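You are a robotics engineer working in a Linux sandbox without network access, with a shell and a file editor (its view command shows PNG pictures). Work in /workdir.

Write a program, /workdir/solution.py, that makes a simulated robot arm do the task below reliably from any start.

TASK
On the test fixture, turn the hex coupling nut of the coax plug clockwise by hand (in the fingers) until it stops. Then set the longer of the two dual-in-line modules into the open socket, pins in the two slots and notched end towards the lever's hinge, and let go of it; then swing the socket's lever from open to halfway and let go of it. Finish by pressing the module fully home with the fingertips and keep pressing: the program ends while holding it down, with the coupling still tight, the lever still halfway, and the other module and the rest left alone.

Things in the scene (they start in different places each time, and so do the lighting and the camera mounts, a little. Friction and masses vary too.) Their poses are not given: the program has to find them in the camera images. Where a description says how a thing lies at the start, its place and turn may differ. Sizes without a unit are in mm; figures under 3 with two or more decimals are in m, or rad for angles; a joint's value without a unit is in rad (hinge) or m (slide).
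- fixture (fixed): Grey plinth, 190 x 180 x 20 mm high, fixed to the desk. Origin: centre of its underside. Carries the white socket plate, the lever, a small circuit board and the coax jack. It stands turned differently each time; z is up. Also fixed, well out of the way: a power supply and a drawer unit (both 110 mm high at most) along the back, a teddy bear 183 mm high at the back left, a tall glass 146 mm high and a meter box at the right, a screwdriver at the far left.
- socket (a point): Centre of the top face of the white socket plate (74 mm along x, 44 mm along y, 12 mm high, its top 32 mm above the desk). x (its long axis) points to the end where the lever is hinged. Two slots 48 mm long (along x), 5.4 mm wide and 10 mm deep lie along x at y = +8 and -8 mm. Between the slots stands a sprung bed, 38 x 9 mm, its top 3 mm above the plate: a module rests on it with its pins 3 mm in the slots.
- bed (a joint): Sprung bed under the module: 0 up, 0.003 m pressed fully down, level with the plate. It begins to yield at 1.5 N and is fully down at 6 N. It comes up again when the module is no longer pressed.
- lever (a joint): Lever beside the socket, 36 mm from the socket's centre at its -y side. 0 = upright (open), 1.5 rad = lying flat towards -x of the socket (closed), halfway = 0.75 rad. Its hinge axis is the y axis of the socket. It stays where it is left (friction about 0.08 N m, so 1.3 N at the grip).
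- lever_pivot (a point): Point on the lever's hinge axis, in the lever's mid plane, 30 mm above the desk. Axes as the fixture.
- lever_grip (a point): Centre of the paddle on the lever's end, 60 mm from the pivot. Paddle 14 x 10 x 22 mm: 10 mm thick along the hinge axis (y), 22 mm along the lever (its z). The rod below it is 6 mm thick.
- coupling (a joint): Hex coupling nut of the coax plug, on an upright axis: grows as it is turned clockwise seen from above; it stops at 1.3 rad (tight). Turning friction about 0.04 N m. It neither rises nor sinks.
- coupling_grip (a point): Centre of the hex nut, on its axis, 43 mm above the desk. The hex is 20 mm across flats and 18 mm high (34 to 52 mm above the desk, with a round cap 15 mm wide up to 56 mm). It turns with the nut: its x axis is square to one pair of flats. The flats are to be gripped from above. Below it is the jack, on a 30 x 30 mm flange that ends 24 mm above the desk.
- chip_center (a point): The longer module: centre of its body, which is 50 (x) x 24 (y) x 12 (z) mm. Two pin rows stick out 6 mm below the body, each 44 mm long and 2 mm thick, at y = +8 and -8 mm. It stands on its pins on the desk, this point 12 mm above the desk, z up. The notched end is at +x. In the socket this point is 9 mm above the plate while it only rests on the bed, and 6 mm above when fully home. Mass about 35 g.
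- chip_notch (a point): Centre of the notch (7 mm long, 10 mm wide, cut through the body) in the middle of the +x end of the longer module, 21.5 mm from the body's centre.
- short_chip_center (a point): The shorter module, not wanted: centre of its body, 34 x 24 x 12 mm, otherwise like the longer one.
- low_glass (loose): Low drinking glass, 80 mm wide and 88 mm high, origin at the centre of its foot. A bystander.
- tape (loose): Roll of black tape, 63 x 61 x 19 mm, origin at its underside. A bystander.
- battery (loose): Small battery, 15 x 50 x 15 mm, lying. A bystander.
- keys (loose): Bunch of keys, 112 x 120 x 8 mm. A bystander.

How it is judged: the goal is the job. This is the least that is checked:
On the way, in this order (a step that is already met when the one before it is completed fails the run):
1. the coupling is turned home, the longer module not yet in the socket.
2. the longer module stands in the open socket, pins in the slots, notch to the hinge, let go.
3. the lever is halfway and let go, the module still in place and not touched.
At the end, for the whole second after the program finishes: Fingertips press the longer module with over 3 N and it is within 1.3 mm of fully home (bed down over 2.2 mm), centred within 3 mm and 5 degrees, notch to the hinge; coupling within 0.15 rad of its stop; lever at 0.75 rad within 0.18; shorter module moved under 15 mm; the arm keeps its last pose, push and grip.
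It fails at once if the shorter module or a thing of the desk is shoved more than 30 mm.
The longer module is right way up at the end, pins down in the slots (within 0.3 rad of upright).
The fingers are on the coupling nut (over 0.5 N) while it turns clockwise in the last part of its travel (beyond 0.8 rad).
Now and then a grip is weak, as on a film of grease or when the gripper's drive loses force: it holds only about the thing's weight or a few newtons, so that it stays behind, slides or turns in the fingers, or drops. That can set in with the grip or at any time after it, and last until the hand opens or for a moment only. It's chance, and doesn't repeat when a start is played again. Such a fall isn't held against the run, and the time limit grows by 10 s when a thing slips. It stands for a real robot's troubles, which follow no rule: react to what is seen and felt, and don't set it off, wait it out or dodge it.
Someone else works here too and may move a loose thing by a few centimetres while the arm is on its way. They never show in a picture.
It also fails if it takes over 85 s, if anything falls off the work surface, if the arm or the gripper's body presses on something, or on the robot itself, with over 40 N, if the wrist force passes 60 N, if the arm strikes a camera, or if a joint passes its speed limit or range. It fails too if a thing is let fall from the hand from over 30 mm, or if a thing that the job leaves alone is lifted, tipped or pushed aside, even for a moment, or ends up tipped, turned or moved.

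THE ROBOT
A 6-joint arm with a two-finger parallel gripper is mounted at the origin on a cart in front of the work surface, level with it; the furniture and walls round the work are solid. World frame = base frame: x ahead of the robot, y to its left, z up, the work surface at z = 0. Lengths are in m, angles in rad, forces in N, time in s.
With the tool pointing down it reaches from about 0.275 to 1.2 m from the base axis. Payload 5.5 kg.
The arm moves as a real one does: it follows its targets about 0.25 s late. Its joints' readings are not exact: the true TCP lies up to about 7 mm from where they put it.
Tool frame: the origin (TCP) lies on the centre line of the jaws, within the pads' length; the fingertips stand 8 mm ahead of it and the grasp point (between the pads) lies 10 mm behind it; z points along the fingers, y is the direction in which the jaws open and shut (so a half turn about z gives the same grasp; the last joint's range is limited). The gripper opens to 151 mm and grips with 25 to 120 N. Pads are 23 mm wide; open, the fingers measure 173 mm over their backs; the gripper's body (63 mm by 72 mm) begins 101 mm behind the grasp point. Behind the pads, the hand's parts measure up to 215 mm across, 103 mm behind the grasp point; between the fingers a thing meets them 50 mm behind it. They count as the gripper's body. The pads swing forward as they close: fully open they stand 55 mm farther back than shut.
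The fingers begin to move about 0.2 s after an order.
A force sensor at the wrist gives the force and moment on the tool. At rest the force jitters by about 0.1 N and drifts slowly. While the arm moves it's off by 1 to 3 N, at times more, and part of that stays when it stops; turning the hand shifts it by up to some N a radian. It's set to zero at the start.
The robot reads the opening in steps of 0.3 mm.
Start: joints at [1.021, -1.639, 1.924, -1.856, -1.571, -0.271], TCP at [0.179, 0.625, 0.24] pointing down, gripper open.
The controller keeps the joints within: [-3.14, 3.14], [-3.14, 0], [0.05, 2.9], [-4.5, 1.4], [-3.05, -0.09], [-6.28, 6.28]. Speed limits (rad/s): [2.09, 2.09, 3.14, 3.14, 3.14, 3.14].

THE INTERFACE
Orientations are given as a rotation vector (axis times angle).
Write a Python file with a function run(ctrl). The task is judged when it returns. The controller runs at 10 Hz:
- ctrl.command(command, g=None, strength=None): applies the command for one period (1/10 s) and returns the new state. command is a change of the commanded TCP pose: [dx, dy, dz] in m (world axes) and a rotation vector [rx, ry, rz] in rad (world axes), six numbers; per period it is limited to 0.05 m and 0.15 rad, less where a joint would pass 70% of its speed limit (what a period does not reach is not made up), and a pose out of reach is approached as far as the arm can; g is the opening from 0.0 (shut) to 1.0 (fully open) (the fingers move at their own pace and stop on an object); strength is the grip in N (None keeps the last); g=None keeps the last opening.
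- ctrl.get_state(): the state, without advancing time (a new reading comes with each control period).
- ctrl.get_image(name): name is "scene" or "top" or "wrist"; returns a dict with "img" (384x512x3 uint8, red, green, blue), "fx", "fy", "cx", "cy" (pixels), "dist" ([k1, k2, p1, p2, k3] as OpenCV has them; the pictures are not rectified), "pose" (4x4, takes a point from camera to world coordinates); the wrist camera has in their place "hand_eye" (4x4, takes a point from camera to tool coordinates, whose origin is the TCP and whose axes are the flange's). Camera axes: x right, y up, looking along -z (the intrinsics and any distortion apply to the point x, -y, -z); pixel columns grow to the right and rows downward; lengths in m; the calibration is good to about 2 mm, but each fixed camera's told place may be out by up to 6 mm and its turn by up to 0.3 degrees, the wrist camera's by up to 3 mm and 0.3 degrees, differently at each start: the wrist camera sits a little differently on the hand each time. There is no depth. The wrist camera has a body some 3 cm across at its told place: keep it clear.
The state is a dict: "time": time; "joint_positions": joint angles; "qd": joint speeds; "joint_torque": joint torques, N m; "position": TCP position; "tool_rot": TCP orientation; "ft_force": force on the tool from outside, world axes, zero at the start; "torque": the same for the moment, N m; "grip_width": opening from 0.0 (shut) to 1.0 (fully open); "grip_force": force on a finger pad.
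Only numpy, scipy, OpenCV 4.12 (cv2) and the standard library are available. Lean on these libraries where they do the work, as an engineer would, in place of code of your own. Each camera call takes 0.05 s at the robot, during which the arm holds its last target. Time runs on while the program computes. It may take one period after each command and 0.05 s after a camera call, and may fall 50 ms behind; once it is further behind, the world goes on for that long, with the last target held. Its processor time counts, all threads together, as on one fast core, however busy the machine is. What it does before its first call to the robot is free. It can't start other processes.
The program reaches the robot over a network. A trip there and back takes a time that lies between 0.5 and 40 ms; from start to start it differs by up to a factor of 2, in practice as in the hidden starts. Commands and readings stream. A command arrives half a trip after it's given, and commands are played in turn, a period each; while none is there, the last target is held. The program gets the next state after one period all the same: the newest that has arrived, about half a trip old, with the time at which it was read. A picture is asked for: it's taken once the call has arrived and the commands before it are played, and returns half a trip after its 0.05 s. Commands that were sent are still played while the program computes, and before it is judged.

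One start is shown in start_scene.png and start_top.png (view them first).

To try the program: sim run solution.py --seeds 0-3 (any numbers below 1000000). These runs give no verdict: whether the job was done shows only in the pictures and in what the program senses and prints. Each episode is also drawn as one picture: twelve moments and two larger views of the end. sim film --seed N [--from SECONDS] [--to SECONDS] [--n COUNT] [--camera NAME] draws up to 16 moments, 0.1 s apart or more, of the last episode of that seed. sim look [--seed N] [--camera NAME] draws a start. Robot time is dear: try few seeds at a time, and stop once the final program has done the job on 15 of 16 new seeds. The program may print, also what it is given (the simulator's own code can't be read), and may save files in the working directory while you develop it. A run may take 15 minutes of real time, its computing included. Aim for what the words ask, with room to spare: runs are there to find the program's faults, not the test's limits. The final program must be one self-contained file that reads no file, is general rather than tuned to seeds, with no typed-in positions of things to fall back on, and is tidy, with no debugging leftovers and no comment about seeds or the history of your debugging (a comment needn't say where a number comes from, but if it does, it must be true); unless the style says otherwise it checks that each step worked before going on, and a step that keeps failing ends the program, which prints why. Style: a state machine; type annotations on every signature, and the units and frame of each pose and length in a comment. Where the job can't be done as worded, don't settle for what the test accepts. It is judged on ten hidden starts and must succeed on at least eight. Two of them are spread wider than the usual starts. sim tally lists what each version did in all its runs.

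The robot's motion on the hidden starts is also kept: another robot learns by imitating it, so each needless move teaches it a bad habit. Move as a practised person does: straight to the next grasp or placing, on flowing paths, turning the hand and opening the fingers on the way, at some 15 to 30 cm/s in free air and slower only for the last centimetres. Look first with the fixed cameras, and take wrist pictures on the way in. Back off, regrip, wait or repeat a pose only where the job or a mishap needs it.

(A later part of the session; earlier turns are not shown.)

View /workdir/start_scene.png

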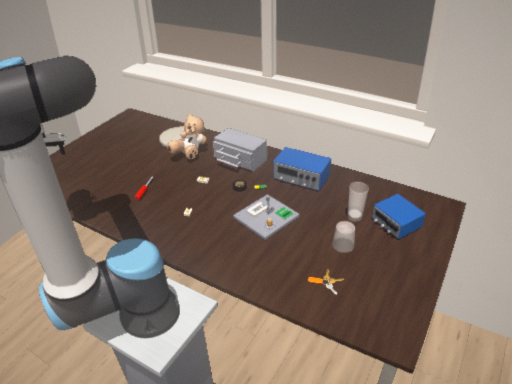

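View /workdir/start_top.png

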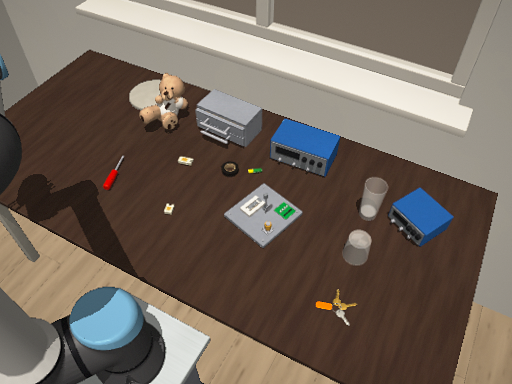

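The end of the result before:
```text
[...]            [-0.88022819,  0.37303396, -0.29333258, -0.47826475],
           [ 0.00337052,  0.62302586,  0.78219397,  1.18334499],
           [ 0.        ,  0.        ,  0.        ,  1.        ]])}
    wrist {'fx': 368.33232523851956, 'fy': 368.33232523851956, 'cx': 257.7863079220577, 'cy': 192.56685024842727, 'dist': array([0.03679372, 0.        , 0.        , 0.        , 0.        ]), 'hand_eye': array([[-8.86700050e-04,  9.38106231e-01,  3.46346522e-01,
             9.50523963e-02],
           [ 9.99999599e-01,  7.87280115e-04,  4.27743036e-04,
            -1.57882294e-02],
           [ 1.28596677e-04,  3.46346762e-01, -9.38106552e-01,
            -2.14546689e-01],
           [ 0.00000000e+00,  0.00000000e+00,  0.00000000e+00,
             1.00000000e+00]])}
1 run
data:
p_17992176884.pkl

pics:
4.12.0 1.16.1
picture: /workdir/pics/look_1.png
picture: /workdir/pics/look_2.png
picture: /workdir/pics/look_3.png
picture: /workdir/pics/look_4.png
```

```bash
cd /workdir; python3 -c "
import cv2,numpy as np
a=[cv2.imread(f'pics/look_{i}.png') for i in (1,2,3,4)];print([x.shape for x in a])
cv2.imwrite('v.png',np.vstack([np.hstack(a[:2]),np.hstack(a[2:])]))
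t=cv2.imread('start_top.png')[130:260,140:320];cv2.imwrite('v2.png',cv2.resize(t,None,fx=6,fy=6,interpolation=cv2.INTER_CUBIC))
"
```

View /workdir/v.png

View /workdir/v2.png

```text
[(384, 512, 3), (384, 512, 3), (384, 512, 3), (384, 512, 3)]
```

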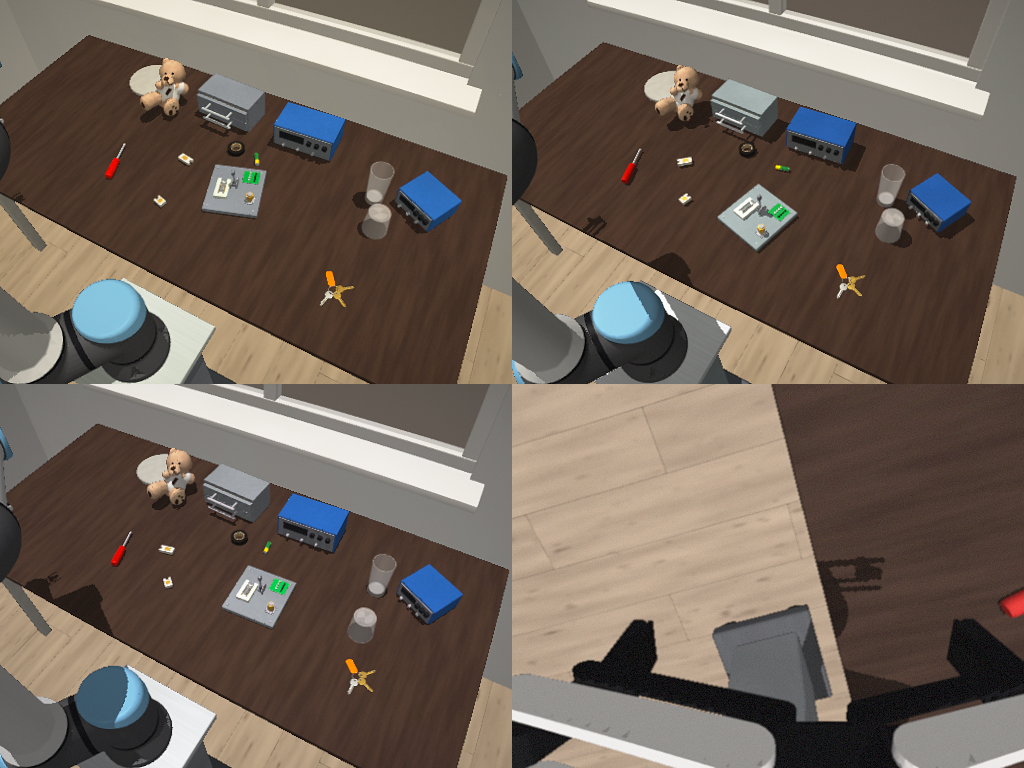

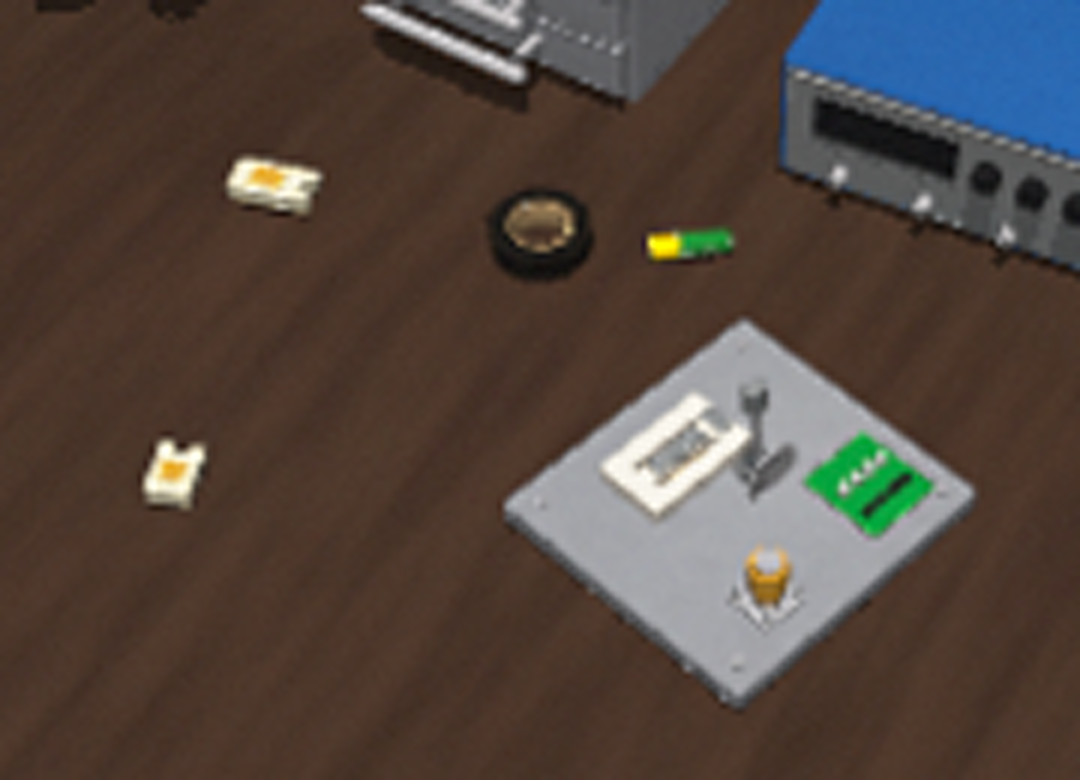

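```bash
cd /workdir; cat > util.py <<'E'
import numpy as np, cv2, pickle
from scipy.spatial.transform import Rotation as Rot
def K(c): return np.array([[c['fx'],0,c['cx']],[0,c['fy'],c['cy']],[0,0,1]])
def back(c,T,uv,z):
    n=cv2.undistortPoints(np.array(uv,float).reshape(-1,1,2),K(c),c['dist']).reshape(-1,2)
    d=np.c_[n[:,0],-n[:,1],-np.ones(len(n))]@T[:3,:3].T
    return T[:3,3]+d*((z-T[2,3])/d[:,2])[:,None]
def proj(c,T,P):
    p=(np.atleast_2d(P)-T[:3,3])@T[:3,:3]*[1,-1,-1]
    return cv2.projectPoints(p,np.zeros(3),np.zeros(3),K(c),c['dist'])[0].reshape(-1,2)
def tool(s):
    T=np.eye(4);T[:3,:3]=Rot.from_rotvec(s['tool_rot']).as_matrix();T[:3,3]=s['position'];return T
E
python3 -c "
from util import *
import glob
d=pickle.load(open(glob.glob('data/p_*')[0],'rb'));c=d['top']
print(np.abs(c['img'][...,::-1].astype(int)-cv2.imread('start_top.png')).mean())
cv2.imwrite('v.png',cv2.resize(c['img'][...,::-1],None,fx=2,fy=2,interpolation=cv2.INTER_CUBIC))
print(back(c,c['pose'],[[224,214],[264,183],[302,211.5],[263,245]],.02))
print(back(c,c['pose'],[[252.5,205]],.032),back(c,c['pose'],[[268,225]],.052),back(c,c['pose'],[[185,160],[169,208]],.018))
"
```

View /workdir/v.png

```text
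23.58428276909722
[[ 0.49988295  0.01922041  0.02      ]
 [ 0.67509517 -0.03273189  0.02      ]
 [ 0.62817802 -0.19659001  0.02      ]
 [ 0.45698398 -0.14559713  0.02      ]]
[[ 0.56723673 -0.04811859  0.032     ]] [[ 0.50985829 -0.13439821  0.052     ]] [[0.63658538 0.26421815 0.018     ]
 [0.43603286 0.18991148 0.018     ]]
```

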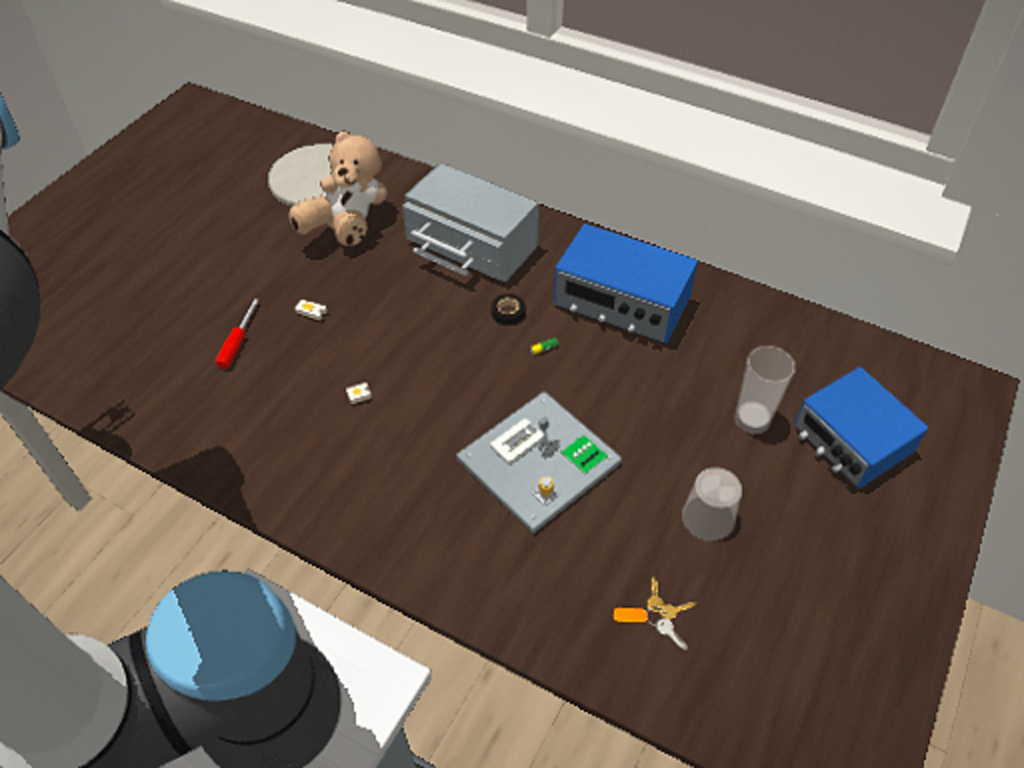

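```bash
cd /workdir; python3 -c "
from util import *
import glob
d=pickle.load(open(glob.glob('data/p_*')[0],'rb'));c=d['top']
print(back(c,c['pose'],np.array([[458,456],[544,393],[621,459],[534,528]])/2,.02))
print(back(c,c['pose'],[[259,220.5]],.032),back(c,c['pose'],[[273,242]],.052),back(c,c['pose'],[[155,154],[179,196]],.018))
"
```

```text
[[ 0.46113728 -0.02257816  0.02      ]
 [ 0.63651894 -0.08327766  0.02      ]
 [ 0.57767579 -0.2495766   0.02      ]
 [ 0.40458323 -0.18705917  0.02      ]]
[[ 0.52375202 -0.09552759  0.032     ]] [[ 0.46278363 -0.17600232  0.052     ]] [[0.60943328 0.37624088 0.018     ]
 [0.49256144 0.18967746 0.018     ]]
```

```bash
cd /workdir; cat > probe2.py <<'E'
import numpy as np, cv2, pickle, time
from scipy.spatial.transform import Rotation as Rot
def down(y): return Rot.from_euler('z',y)*Rot.from_euler('x',np.pi)
def run(ctrl):
    s=ctrl.get_state(); P=[s['position'].copy(),Rot.from_rotvec(s['tool_rot'])]
    out=[];log=[]
    def go(p,yaw,g=None,T=1.5):
        p=np.array(p);n=int(T*10);dp=p-P[0];dr=(down(yaw)*P[1].inv()).as_rotvec()
        u=np.linspace(0,1,n+1);u=u**3*(10-15*u+6*u*u);p0=P[0]
        for k,d in enumerate(np.diff(u)):
            s=ctrl.command(np.r_[dp*d,dr*d],g);log.append((s,p0+dp*u[k+1]))
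        P[:]=[p,down(yaw)]
        for _ in range(6): log.append((ctrl.command(np.zeros(6)),p))
        s=ctrl.get_state()
        out.append(dict(s=s,wrist=ctrl.get_image('wrist'),top=ctrl.get_image('top'),scene=ctrl.get_image('scene')))
        print(p,np.round(s['position']-p,5),s['grip_width'],s['ft_force'].round(2),s['torque'].round(3))
    go([.609,.376,.10],.5,.5,2)
    go([.609,.376,.05],.5,.45,1)
    go([.5,-.13,.17],-.33,.3,3)
    go([.463,-.176,.10],-.33,.25,1.2)
    go([.463,-.176,.12],.7,.15,1.5)
    go([.524,-.0955,.13],1.24,.33,1.5)
    go([.524,-.0955,.075],1.24,0,1.2)
    go([.524,-.0955,.14],1.24,0,1)
    go([.524,-.0955,.14],-1.9+0.1,0.33,4.5)
    pickle.dump((out,log),open('data/q0.pkl','wb'))
E
sim run probe2.py --seeds 0; python3 -c "
from util import *
o,l=pickle.load(open('data/q0.pkl','rb'))
a=[x['wrist']['img'][...,::-1] for x in o]
cv2.imwrite('v.png',np.vstack([np.hstack(a[i:i+3]) for i in (0,3,6)]))"
```

View /workdir/v.png

```text
seed 0: ran (25.37 s)
  peaks (forces smoothed over 0.04 s; joint_speed as a share of its limit): {'wrist_N': 1.27, 'joint_speed': 0.4}
  printed:
    [0.609 0.376 0.1  ] [-1.7e-04  1.3e-04  5.0e-05] 0.4995358090185677 [-0.04 -0.03 -0.41] [-0.013 -0.019  0.   ]
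    [0.609 0.376 0.05 ] [-1.e-05  2.e-05  9.e-05] 0.4495822281167109 [ 0.08  0.1  -0.19] [-0.009 -0.014 -0.005]
    [ 0.5  -0.13  0.17] [ 1.e-05  7.e-05 -0.e+00] 0.29972148541114063 [ 0.63 -0.21 -0.14] [-0.041 -0.015 -0.002]
    [ 0.463 -0.176  0.1  ] [4.e-05 9.e-05 1.e-04] 0.24976790450928385 [ 0.35 -0.69  0.31] [-0.06  -0.015 -0.   ]
    [ 0.463 -0.176  0.12 ] [ 1.e-05  2.e-05 -0.e+00] 0.14986074270557032 [-0.09  0.22 -0.15] [-0.037 -0.008  0.001]
    [ 0.524  -0.0955  0.13  ] [-4.e-05 -4.e-05  1.e-05] 0.3293236074270557 [-0.15 -0.1  -0.16] [-0.03  -0.     0.004]
    [ 0.524  -0.0955  0.075 ] [-1.e-05  1.e-05  7.e-05] 0.0 [-0.29  0.17 -0.12] [-0.024  0.003 -0.001]
    [ 0.524  -0.0955  0.14  ] [ 0.0e+00  1.0e-05 -1.2e-04] 0.0 [-0.11 -0.15 -0.08] [-0.036 -0.012 -0.004]
    [ 0.524  -0.0955  0.14  ] [1.e-05 1.e-05 2.e-05] 0.3293236074270557 [-0.46 -0.97 -0.23] [-0.068  0.015 -0.006]
seed 0 drawn, picture: /workdir/pics/film_2_0.png
1 run
```

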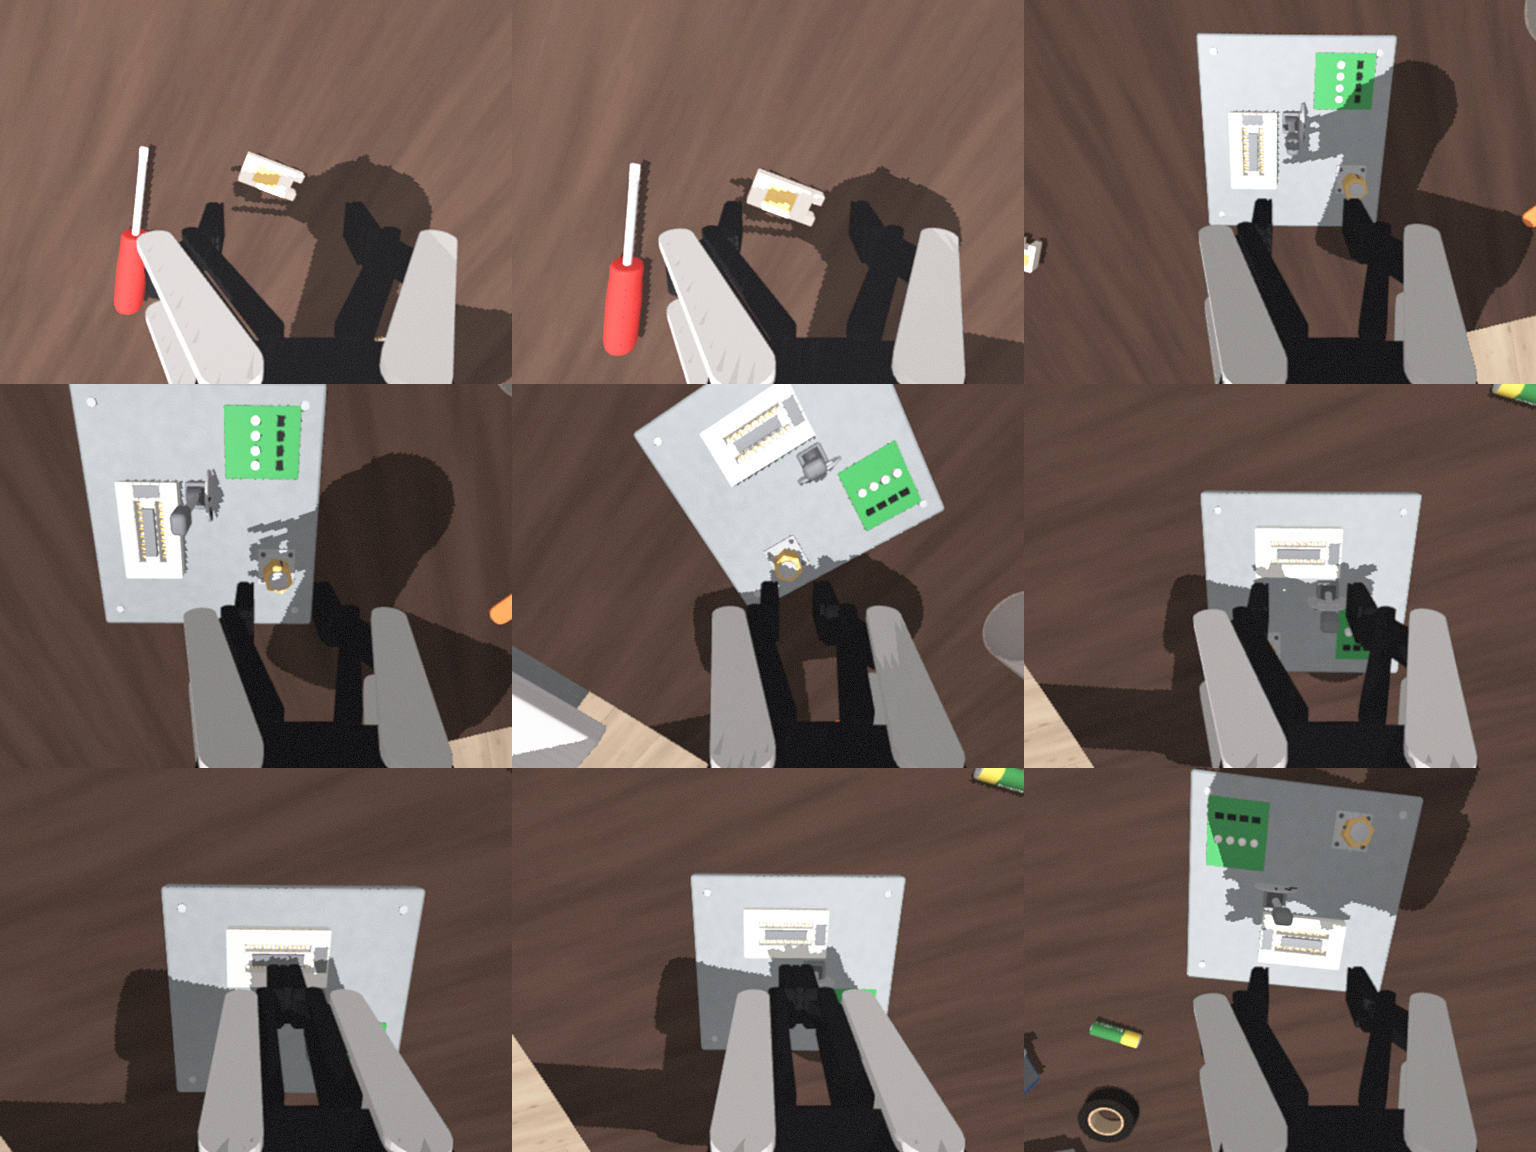

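```bash
cd /workdir; python3 -c "
from util import *
o,l=pickle.load(open('data/q0.pkl','rb'))
a=[x['wrist']['img'][...,::-1] for x in o]
def z(i,x,y,w=160,h=120,f=5): return cv2.resize(a[i][y:y+h,x:x+w],None,fx=f,fy=f,interpolation=cv2.INTER_CUBIC)
cv2.imwrite('v.png',np.vstack([np.hstack([z(1,200,140),z(3,90,85)]),np.hstack([z(3,200,140),z(8,200,100)]),np.hstack([z(6,200,140),z(4,200,110)])]))
"
```

View /workdir/v.png

View /workdir/pics/film_2_0.png

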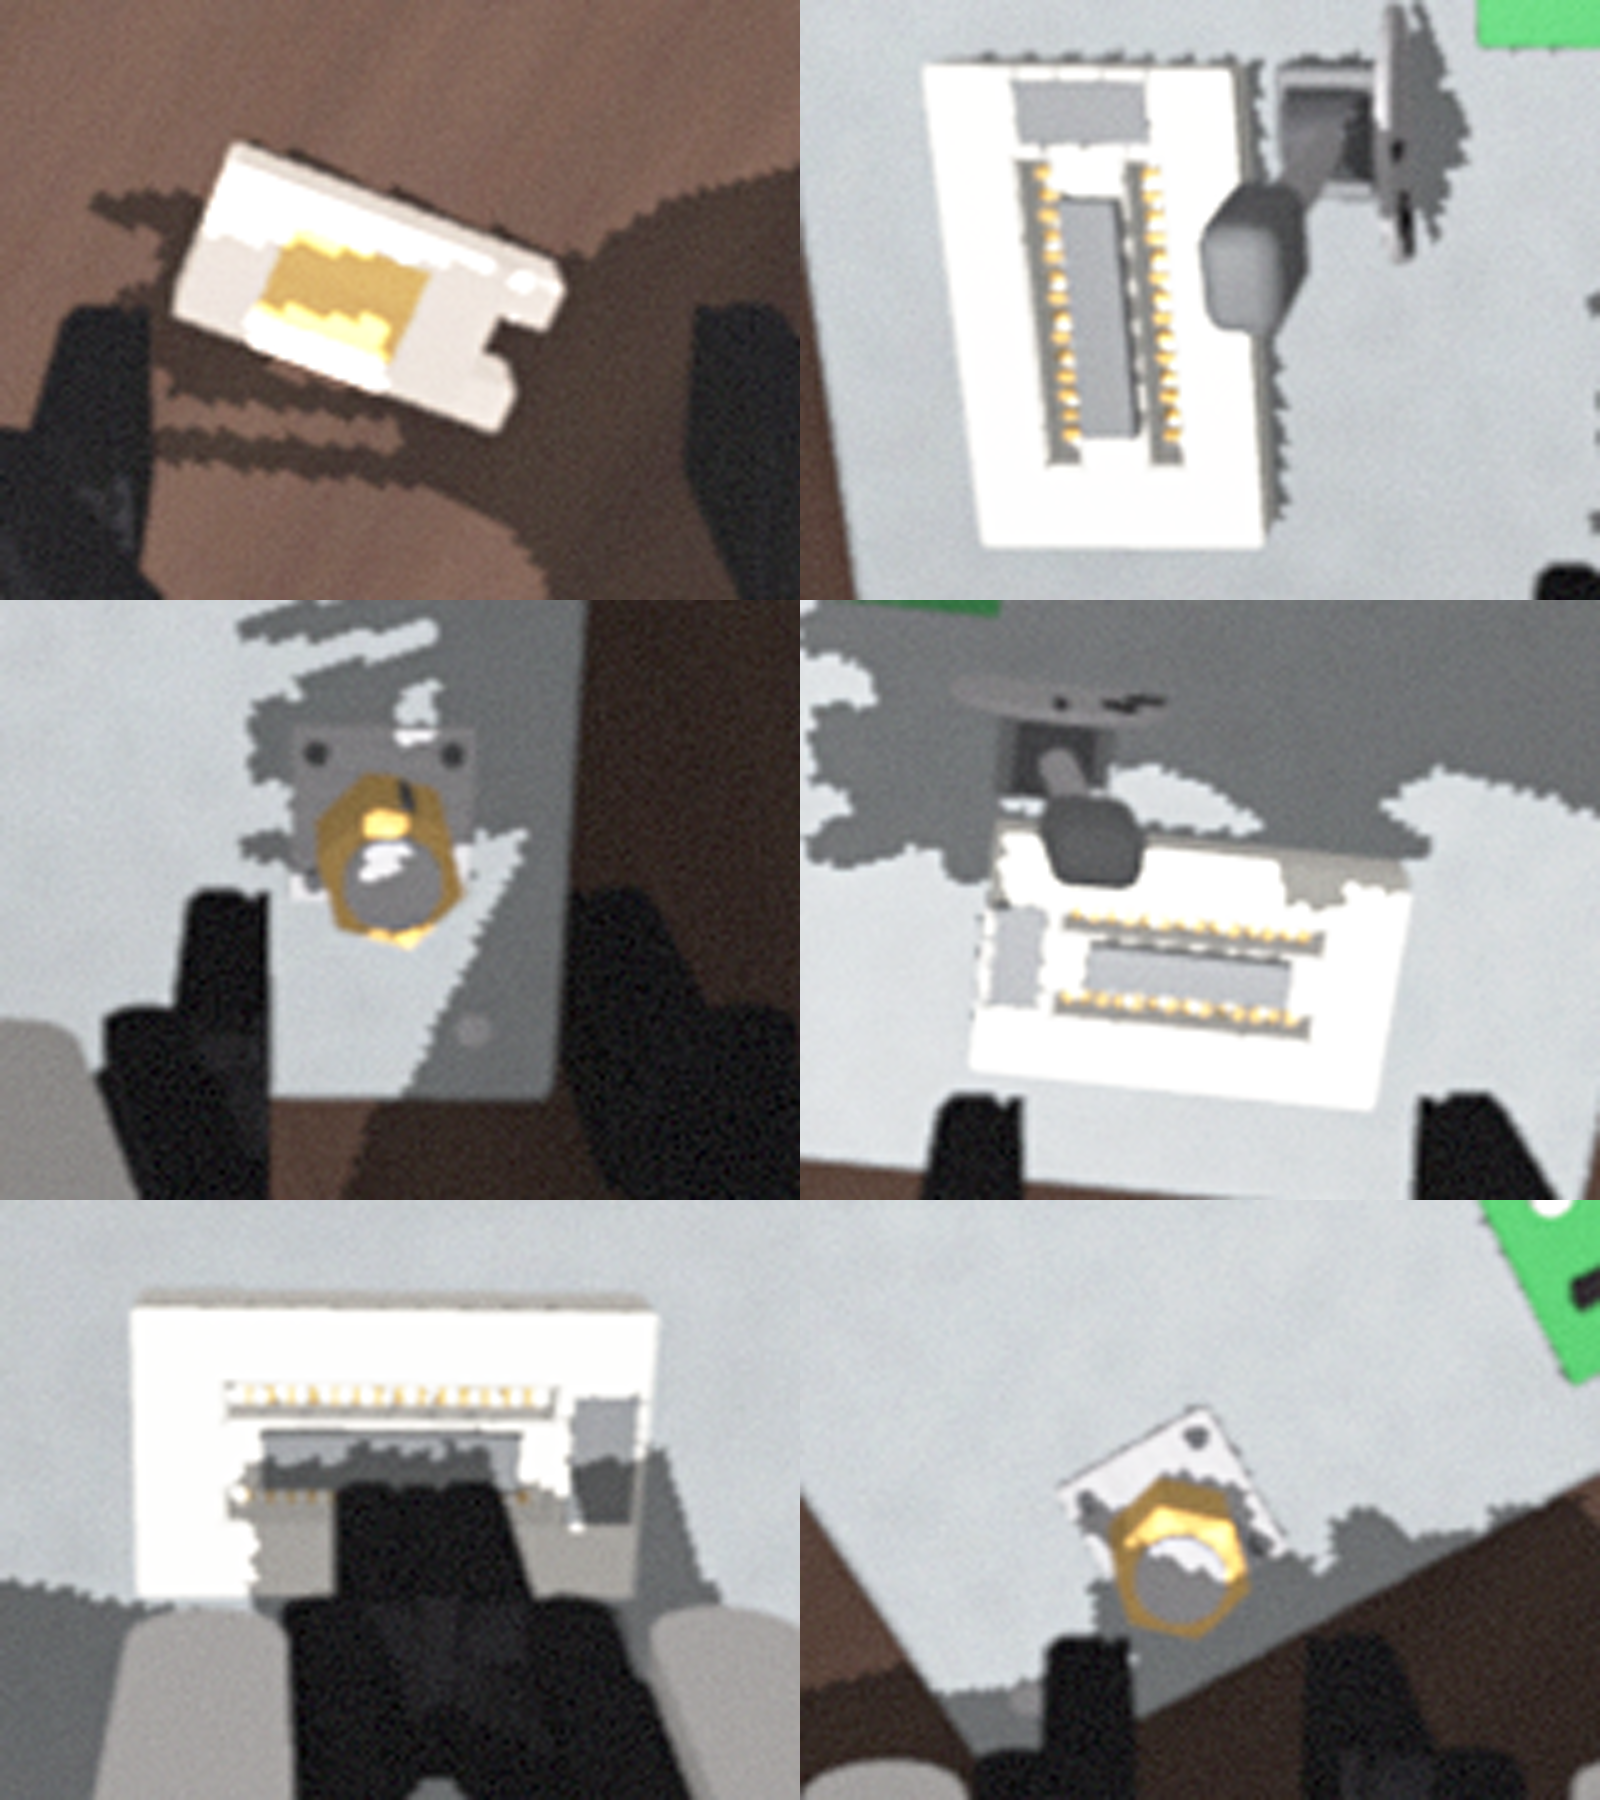

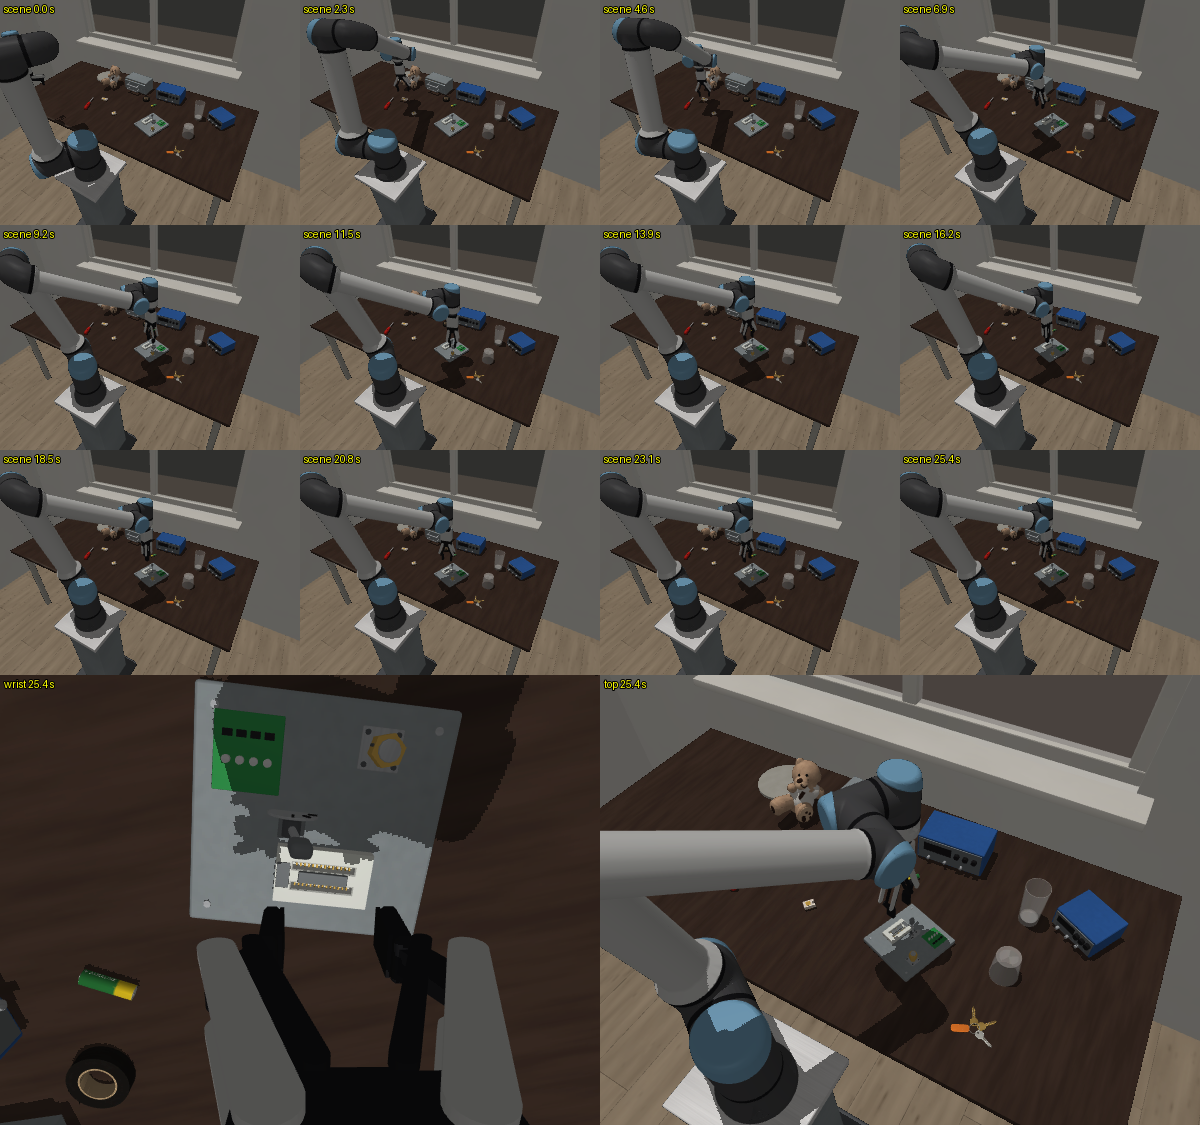

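```bash
cd /workdir; cat > m1.py <<'E'
from util import *
o,l=pickle.load(open('data/q0.pkl','rb'))
for s,p in l[:34]: print(round(s['time'],3),(s['position']*1e3).round(1),(p*1e3).round(1),round(s['grip_width'],3),s['ft_force'].round(1))
from scipy.optimize import least_squares
# plinth corners by hand: view2, view8
C=np.array([[.095,.09,.02],[.095,-.09,.02],[-.095,-.09,.02],[-.095,.09,.02]])
def pnp(c,P,uv):
    ok,r,t=cv2.solvePnP(P,np.array(uv,float),K(c),c['dist'],flags=cv2.SOLVEPNP_IPPE)
    T=np.eye(4);T[:3,:3]=cv2.Rodrigues(r)[0];T[:3,3]=t[:,0]
    return np.linalg.inv(T)@np.diag([1,-1,-1,1])
c=o[2]['wrist'];Tc=pnp(c,C,[[172.5,33.5],[372.5,36],[351,226.5],[186,225]])
W=tool(o[2]['s'])@c['hand_eye'];F=W@np.linalg.inv(Tc);print(F)
def ortho(c,T,z,res=4000,ext=.1):
    g=np.arange(-ext,ext,1/res);X,Y=np.meshgrid(g,-g)
    uv=proj(c,T,np.c_[X.ravel(),Y.ravel(),np.full(X.size,z)]).reshape(*X.shape,2).astype(np.float32)
    im=cv2.remap(c['img'][...,::-1],uv,None,cv2.INTER_CUBIC)
    for k in range(0,801,40):
        im[k-1,::4]=(0,0,255);im[::4,k-1]=(0,0,255)
    return im
print(back(c,W,[[172.5,33.5],[372.5,36],[351,226.5],[186,225]],.02))
c8=o[8]['wrist'];T8=np.linalg.inv(F)@tool(o[8]['s'])@c['hand_eye']
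cv2.imwrite('v.png',np.vstack([np.hstack([ortho(c,Tc,z),ortho(c8,T8,z)]) for z in (.022,.032)]))
E
python3 m1.py
```

View /workdir/v.png

```text
0.092 [178.9 624.9 240. ] [179.4 624.6 239.8] 0.999 [-0.1 -0.1  0.1]
0.192 [179.1 624.8 239.9] [182.6 622.8 238.8] 0.999 [-0.3  0.3  0.2]
0.292 [180.1 624.2 239.7] [190.3 618.3 236.3] 0.947 [-0.4 -0.3 -0. ]
0.392 [183.4 622.4 238.6] [203.8 610.5 231.9] 0.858 [-1.9  0.3  0.9]
0.492 [190.3 618.5 236.4] [223.4 599.1 225.5] 0.747 [-0.9  1.   0.4]
0.592 [201.9 612.  232.7] [249.  584.3 217.2] 0.618 [-2.8  1.1 -0.9]
0.692 [218.9 602.5 227.2] [280.  566.4 207.1] 0.505 [-2.7  1.4 -0. ]
0.792 [241.6 590.  219.9] [315.4 545.9 195.6] 0.5 [-2.2  1.4 -0.8]
0.892 [269.6 574.6 210.9] [353.9 523.6 183. ] 0.5 [-1.9 -0.6 -1.7]
0.992 [302.  556.6 200.5] [393.9 500.4 170. ] 0.5 [-0.9  1.2 -0.8]
1.092 [337.9 536.7 189. ] [434.  477.3 157. ] 0.5 [-0.9  0.3  0.1]
1.192 [375.7 515.3 176.6] [472.5 455.  144.4] 0.5 [ 0.5  0.1 -0.3]
1.292 [414.2 493.3 164.2] [507.9 434.5 132.9] 0.5 [-1.8 -0.9 -0.2]
1.392 [451.8 471.5 152. ] [538.9 416.6 122.8] 0.5 [ 0.6  1.5 -0.9]
1.492 [487.2 450.7 140.5] [564.5 401.8 114.5] 0.5 [1.5 0.8 0.1]
1.592 [518.9 431.6 130.1] [584.1 390.4 108.1] 0.5 [0.3 1.1 0.5]
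1.692 [546.1 415.1 121.1] [597.6 382.6 103.7] 0.5 [ 1.  -1.3 -1.2]
1.792 [568.1 401.6 113.8] [605.3 378.1 101.2] 0.5 [-0.2 -0.1 -1.1]
1.892 [584.4 391.4 108.4] [608.5 376.3 100.2] 0.5 [ 2.4 -0.5 -0.1]
1.992 [595.5 384.5 104.6] [609. 376. 100.] 0.5 [ 1.3 -0.1 -0.4]
2.092 [602.1 380.3 102.3] [609. 376. 100.] 0.5 [ 0.6 -0.3 -0.7]
2.192 [605.7 378.1 101.1] [609. 376. 100.] 0.5 [ 0.1 -0.1 -0.5]
2.292 [607.4 377.  100.5] [609. 376. 100.] 0.5 [ 0.   0.4 -0.1]
2.392 [608.3 376.5 100.3] [609. 376. 100.] 0.5 [-0.1 -0.2 -0.8]
2.492 [608.6 376.2 100.1] [609. 376. 100.] 0.5 [-0.2 -0.1 -0.6]
2.592 [608.8 376.1 100.1] [609. 376. 100.] 0.5 [-0.  -0.  -0.4]
2.883 [609. 376. 100.] [609.  376.   99.6] 0.5 [ 0.  -0.1 -0.4]
2.983 [609.  376.   99.9] [609.  376.   97.1] 0.5 [ 0.1 -0.1 -0.1]
3.083 [609.  376.1  99.1] [609.  376.   91.8] 0.451 [ 0.7  0.3 -0. ]
3.183 [609.1 376.1  96.8] [609.  376.   84.1] 0.45 [ 0.2 -0.5 -0.1]
3.283 [609.1 376.1  92.6] [609. 376.  75.] 0.45 [ 0.4 -0.3  0.5]
3.383 [609.2 376.1  86.3] [609.  376.   65.9] 0.45 [-0.  -0.4 -0.2]
3.483 [609.2 376.1  78.7] [609.  376.   58.2] 0.45 [-0.   0.8 -0.1]
3.583 [609.1 376.1  70.6] [609.  376.   52.9] 0.45 [ 0.1 -0.2 -0.3]
[[-0.29946134 -0.94053151 -0.16038509  0.5180162 ]
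 [-0.91284641  0.3313338  -0.23859871 -0.13203976]
 [ 0.27755061  0.07495586 -0.95778248  0.04040586]
 [ 0.          0.          0.          1.        ]]
[[ 0.63764305 -0.07892216  0.02      ]
 [ 0.57679726 -0.24912631  0.02      ]
 [ 0.39754756 -0.18524805  0.02      ]
 [ 0.45756888 -0.015892    0.02      ]]
```

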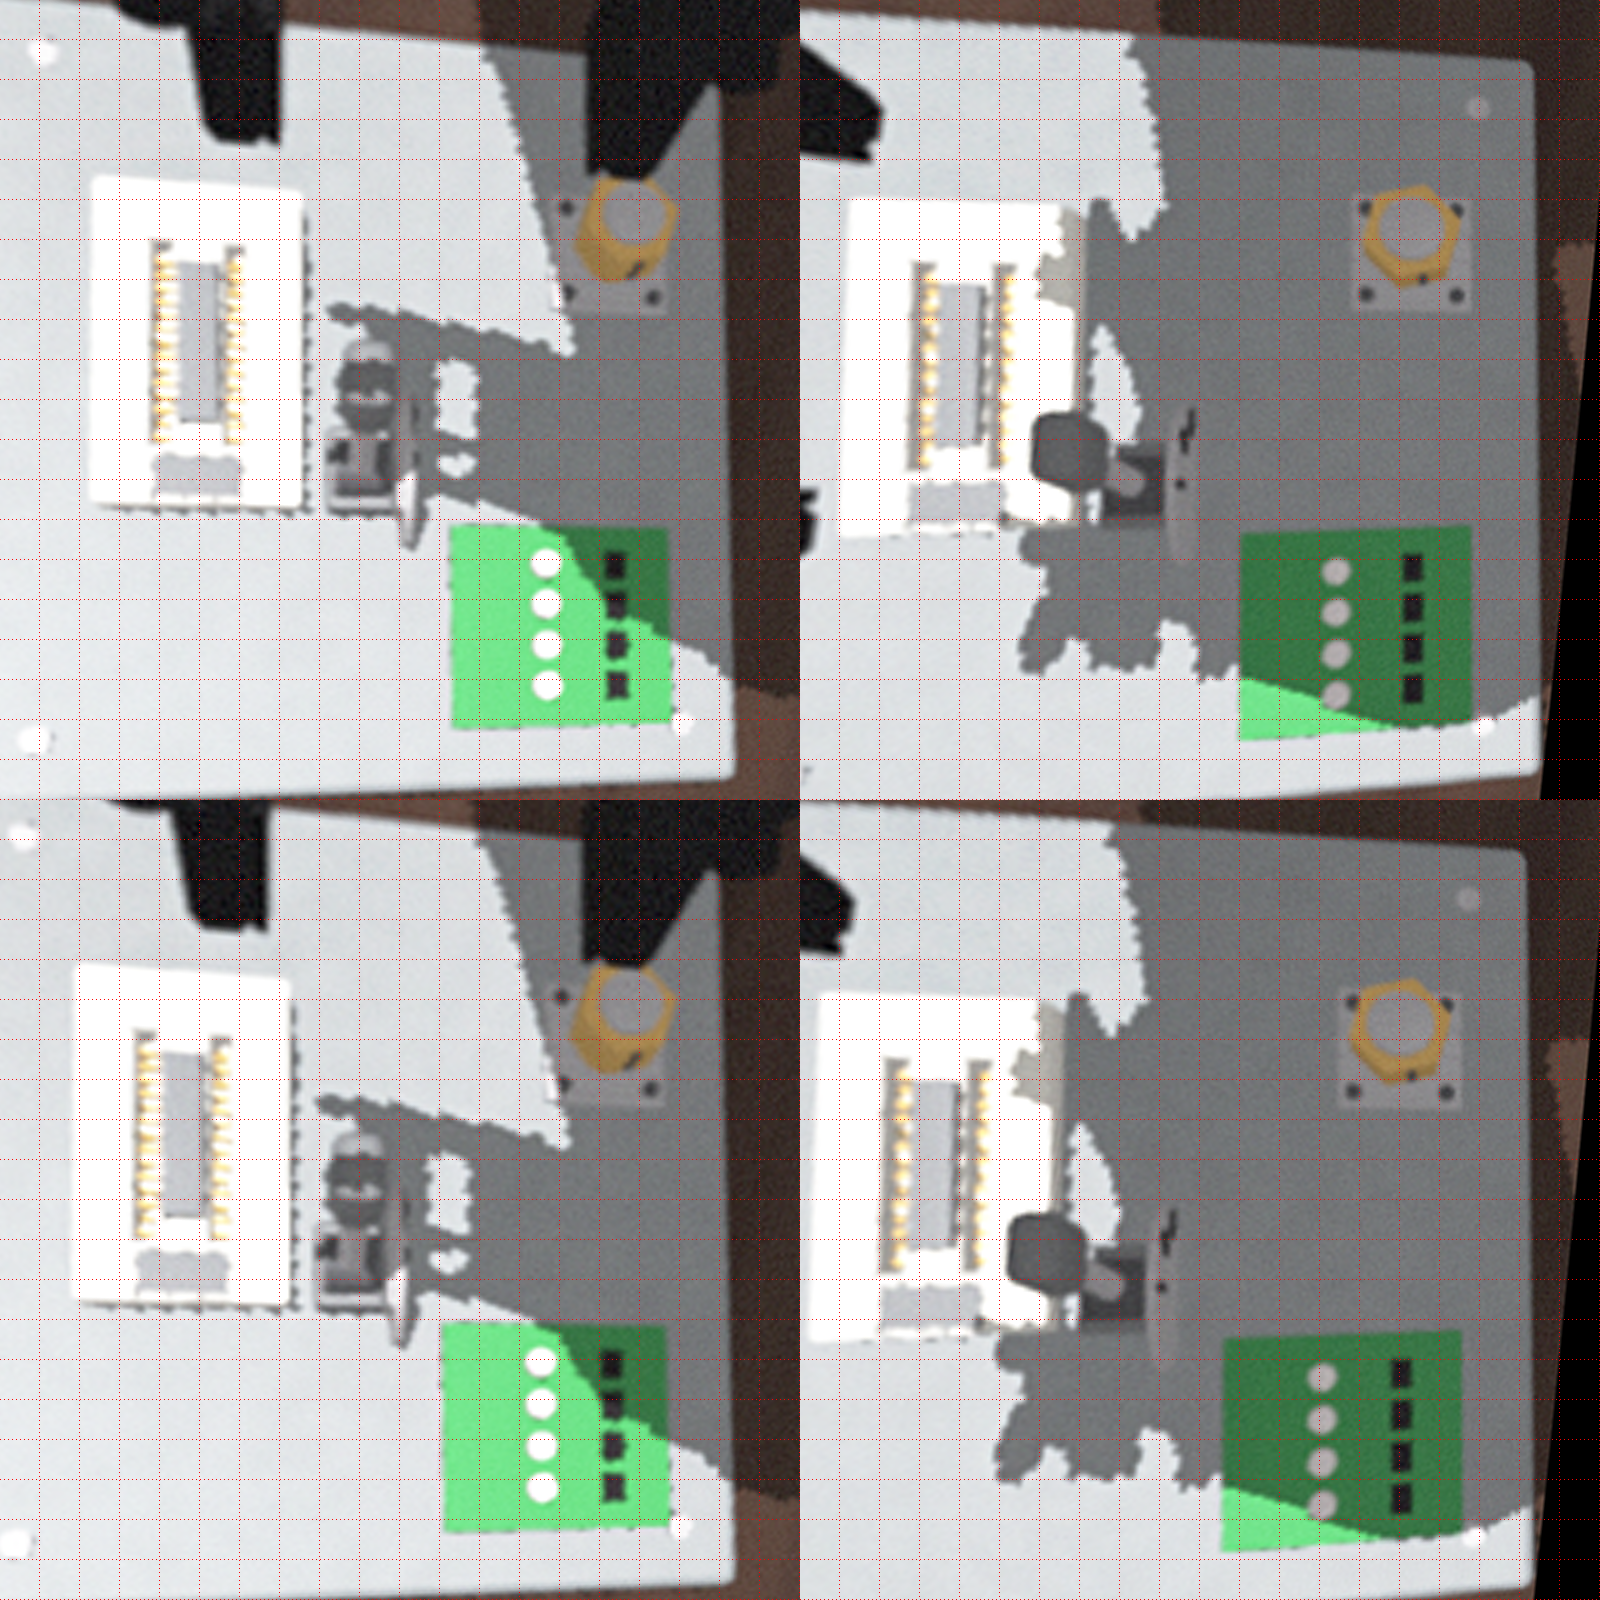

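```bash
cd /workdir; sed -i 's/SOLVEPNP_IPPE/SOLVEPNP_SQPNP/; /for s,p in l/d' m1.py; python3 m1.py
```

View /workdir/v.png

```text
[[ 9.42465006e-01  3.34246918e-01 -6.22177607e-03  5.17592476e-01]
 [-3.34252987e-01  9.42483388e-01  6.81703079e-05 -1.32321527e-01]
 [ 5.88670630e-03  2.01539911e-03  9.99980642e-01  1.01839989e-03]
 [ 0.00000000e+00  0.00000000e+00  0.00000000e+00  1.00000000e+00]]
[[ 0.63764305 -0.07892216  0.02      ]
 [ 0.57679726 -0.24912631  0.02      ]
 [ 0.39754756 -0.18524805  0.02      ]
 [ 0.45756888 -0.015892    0.02      ]]
```

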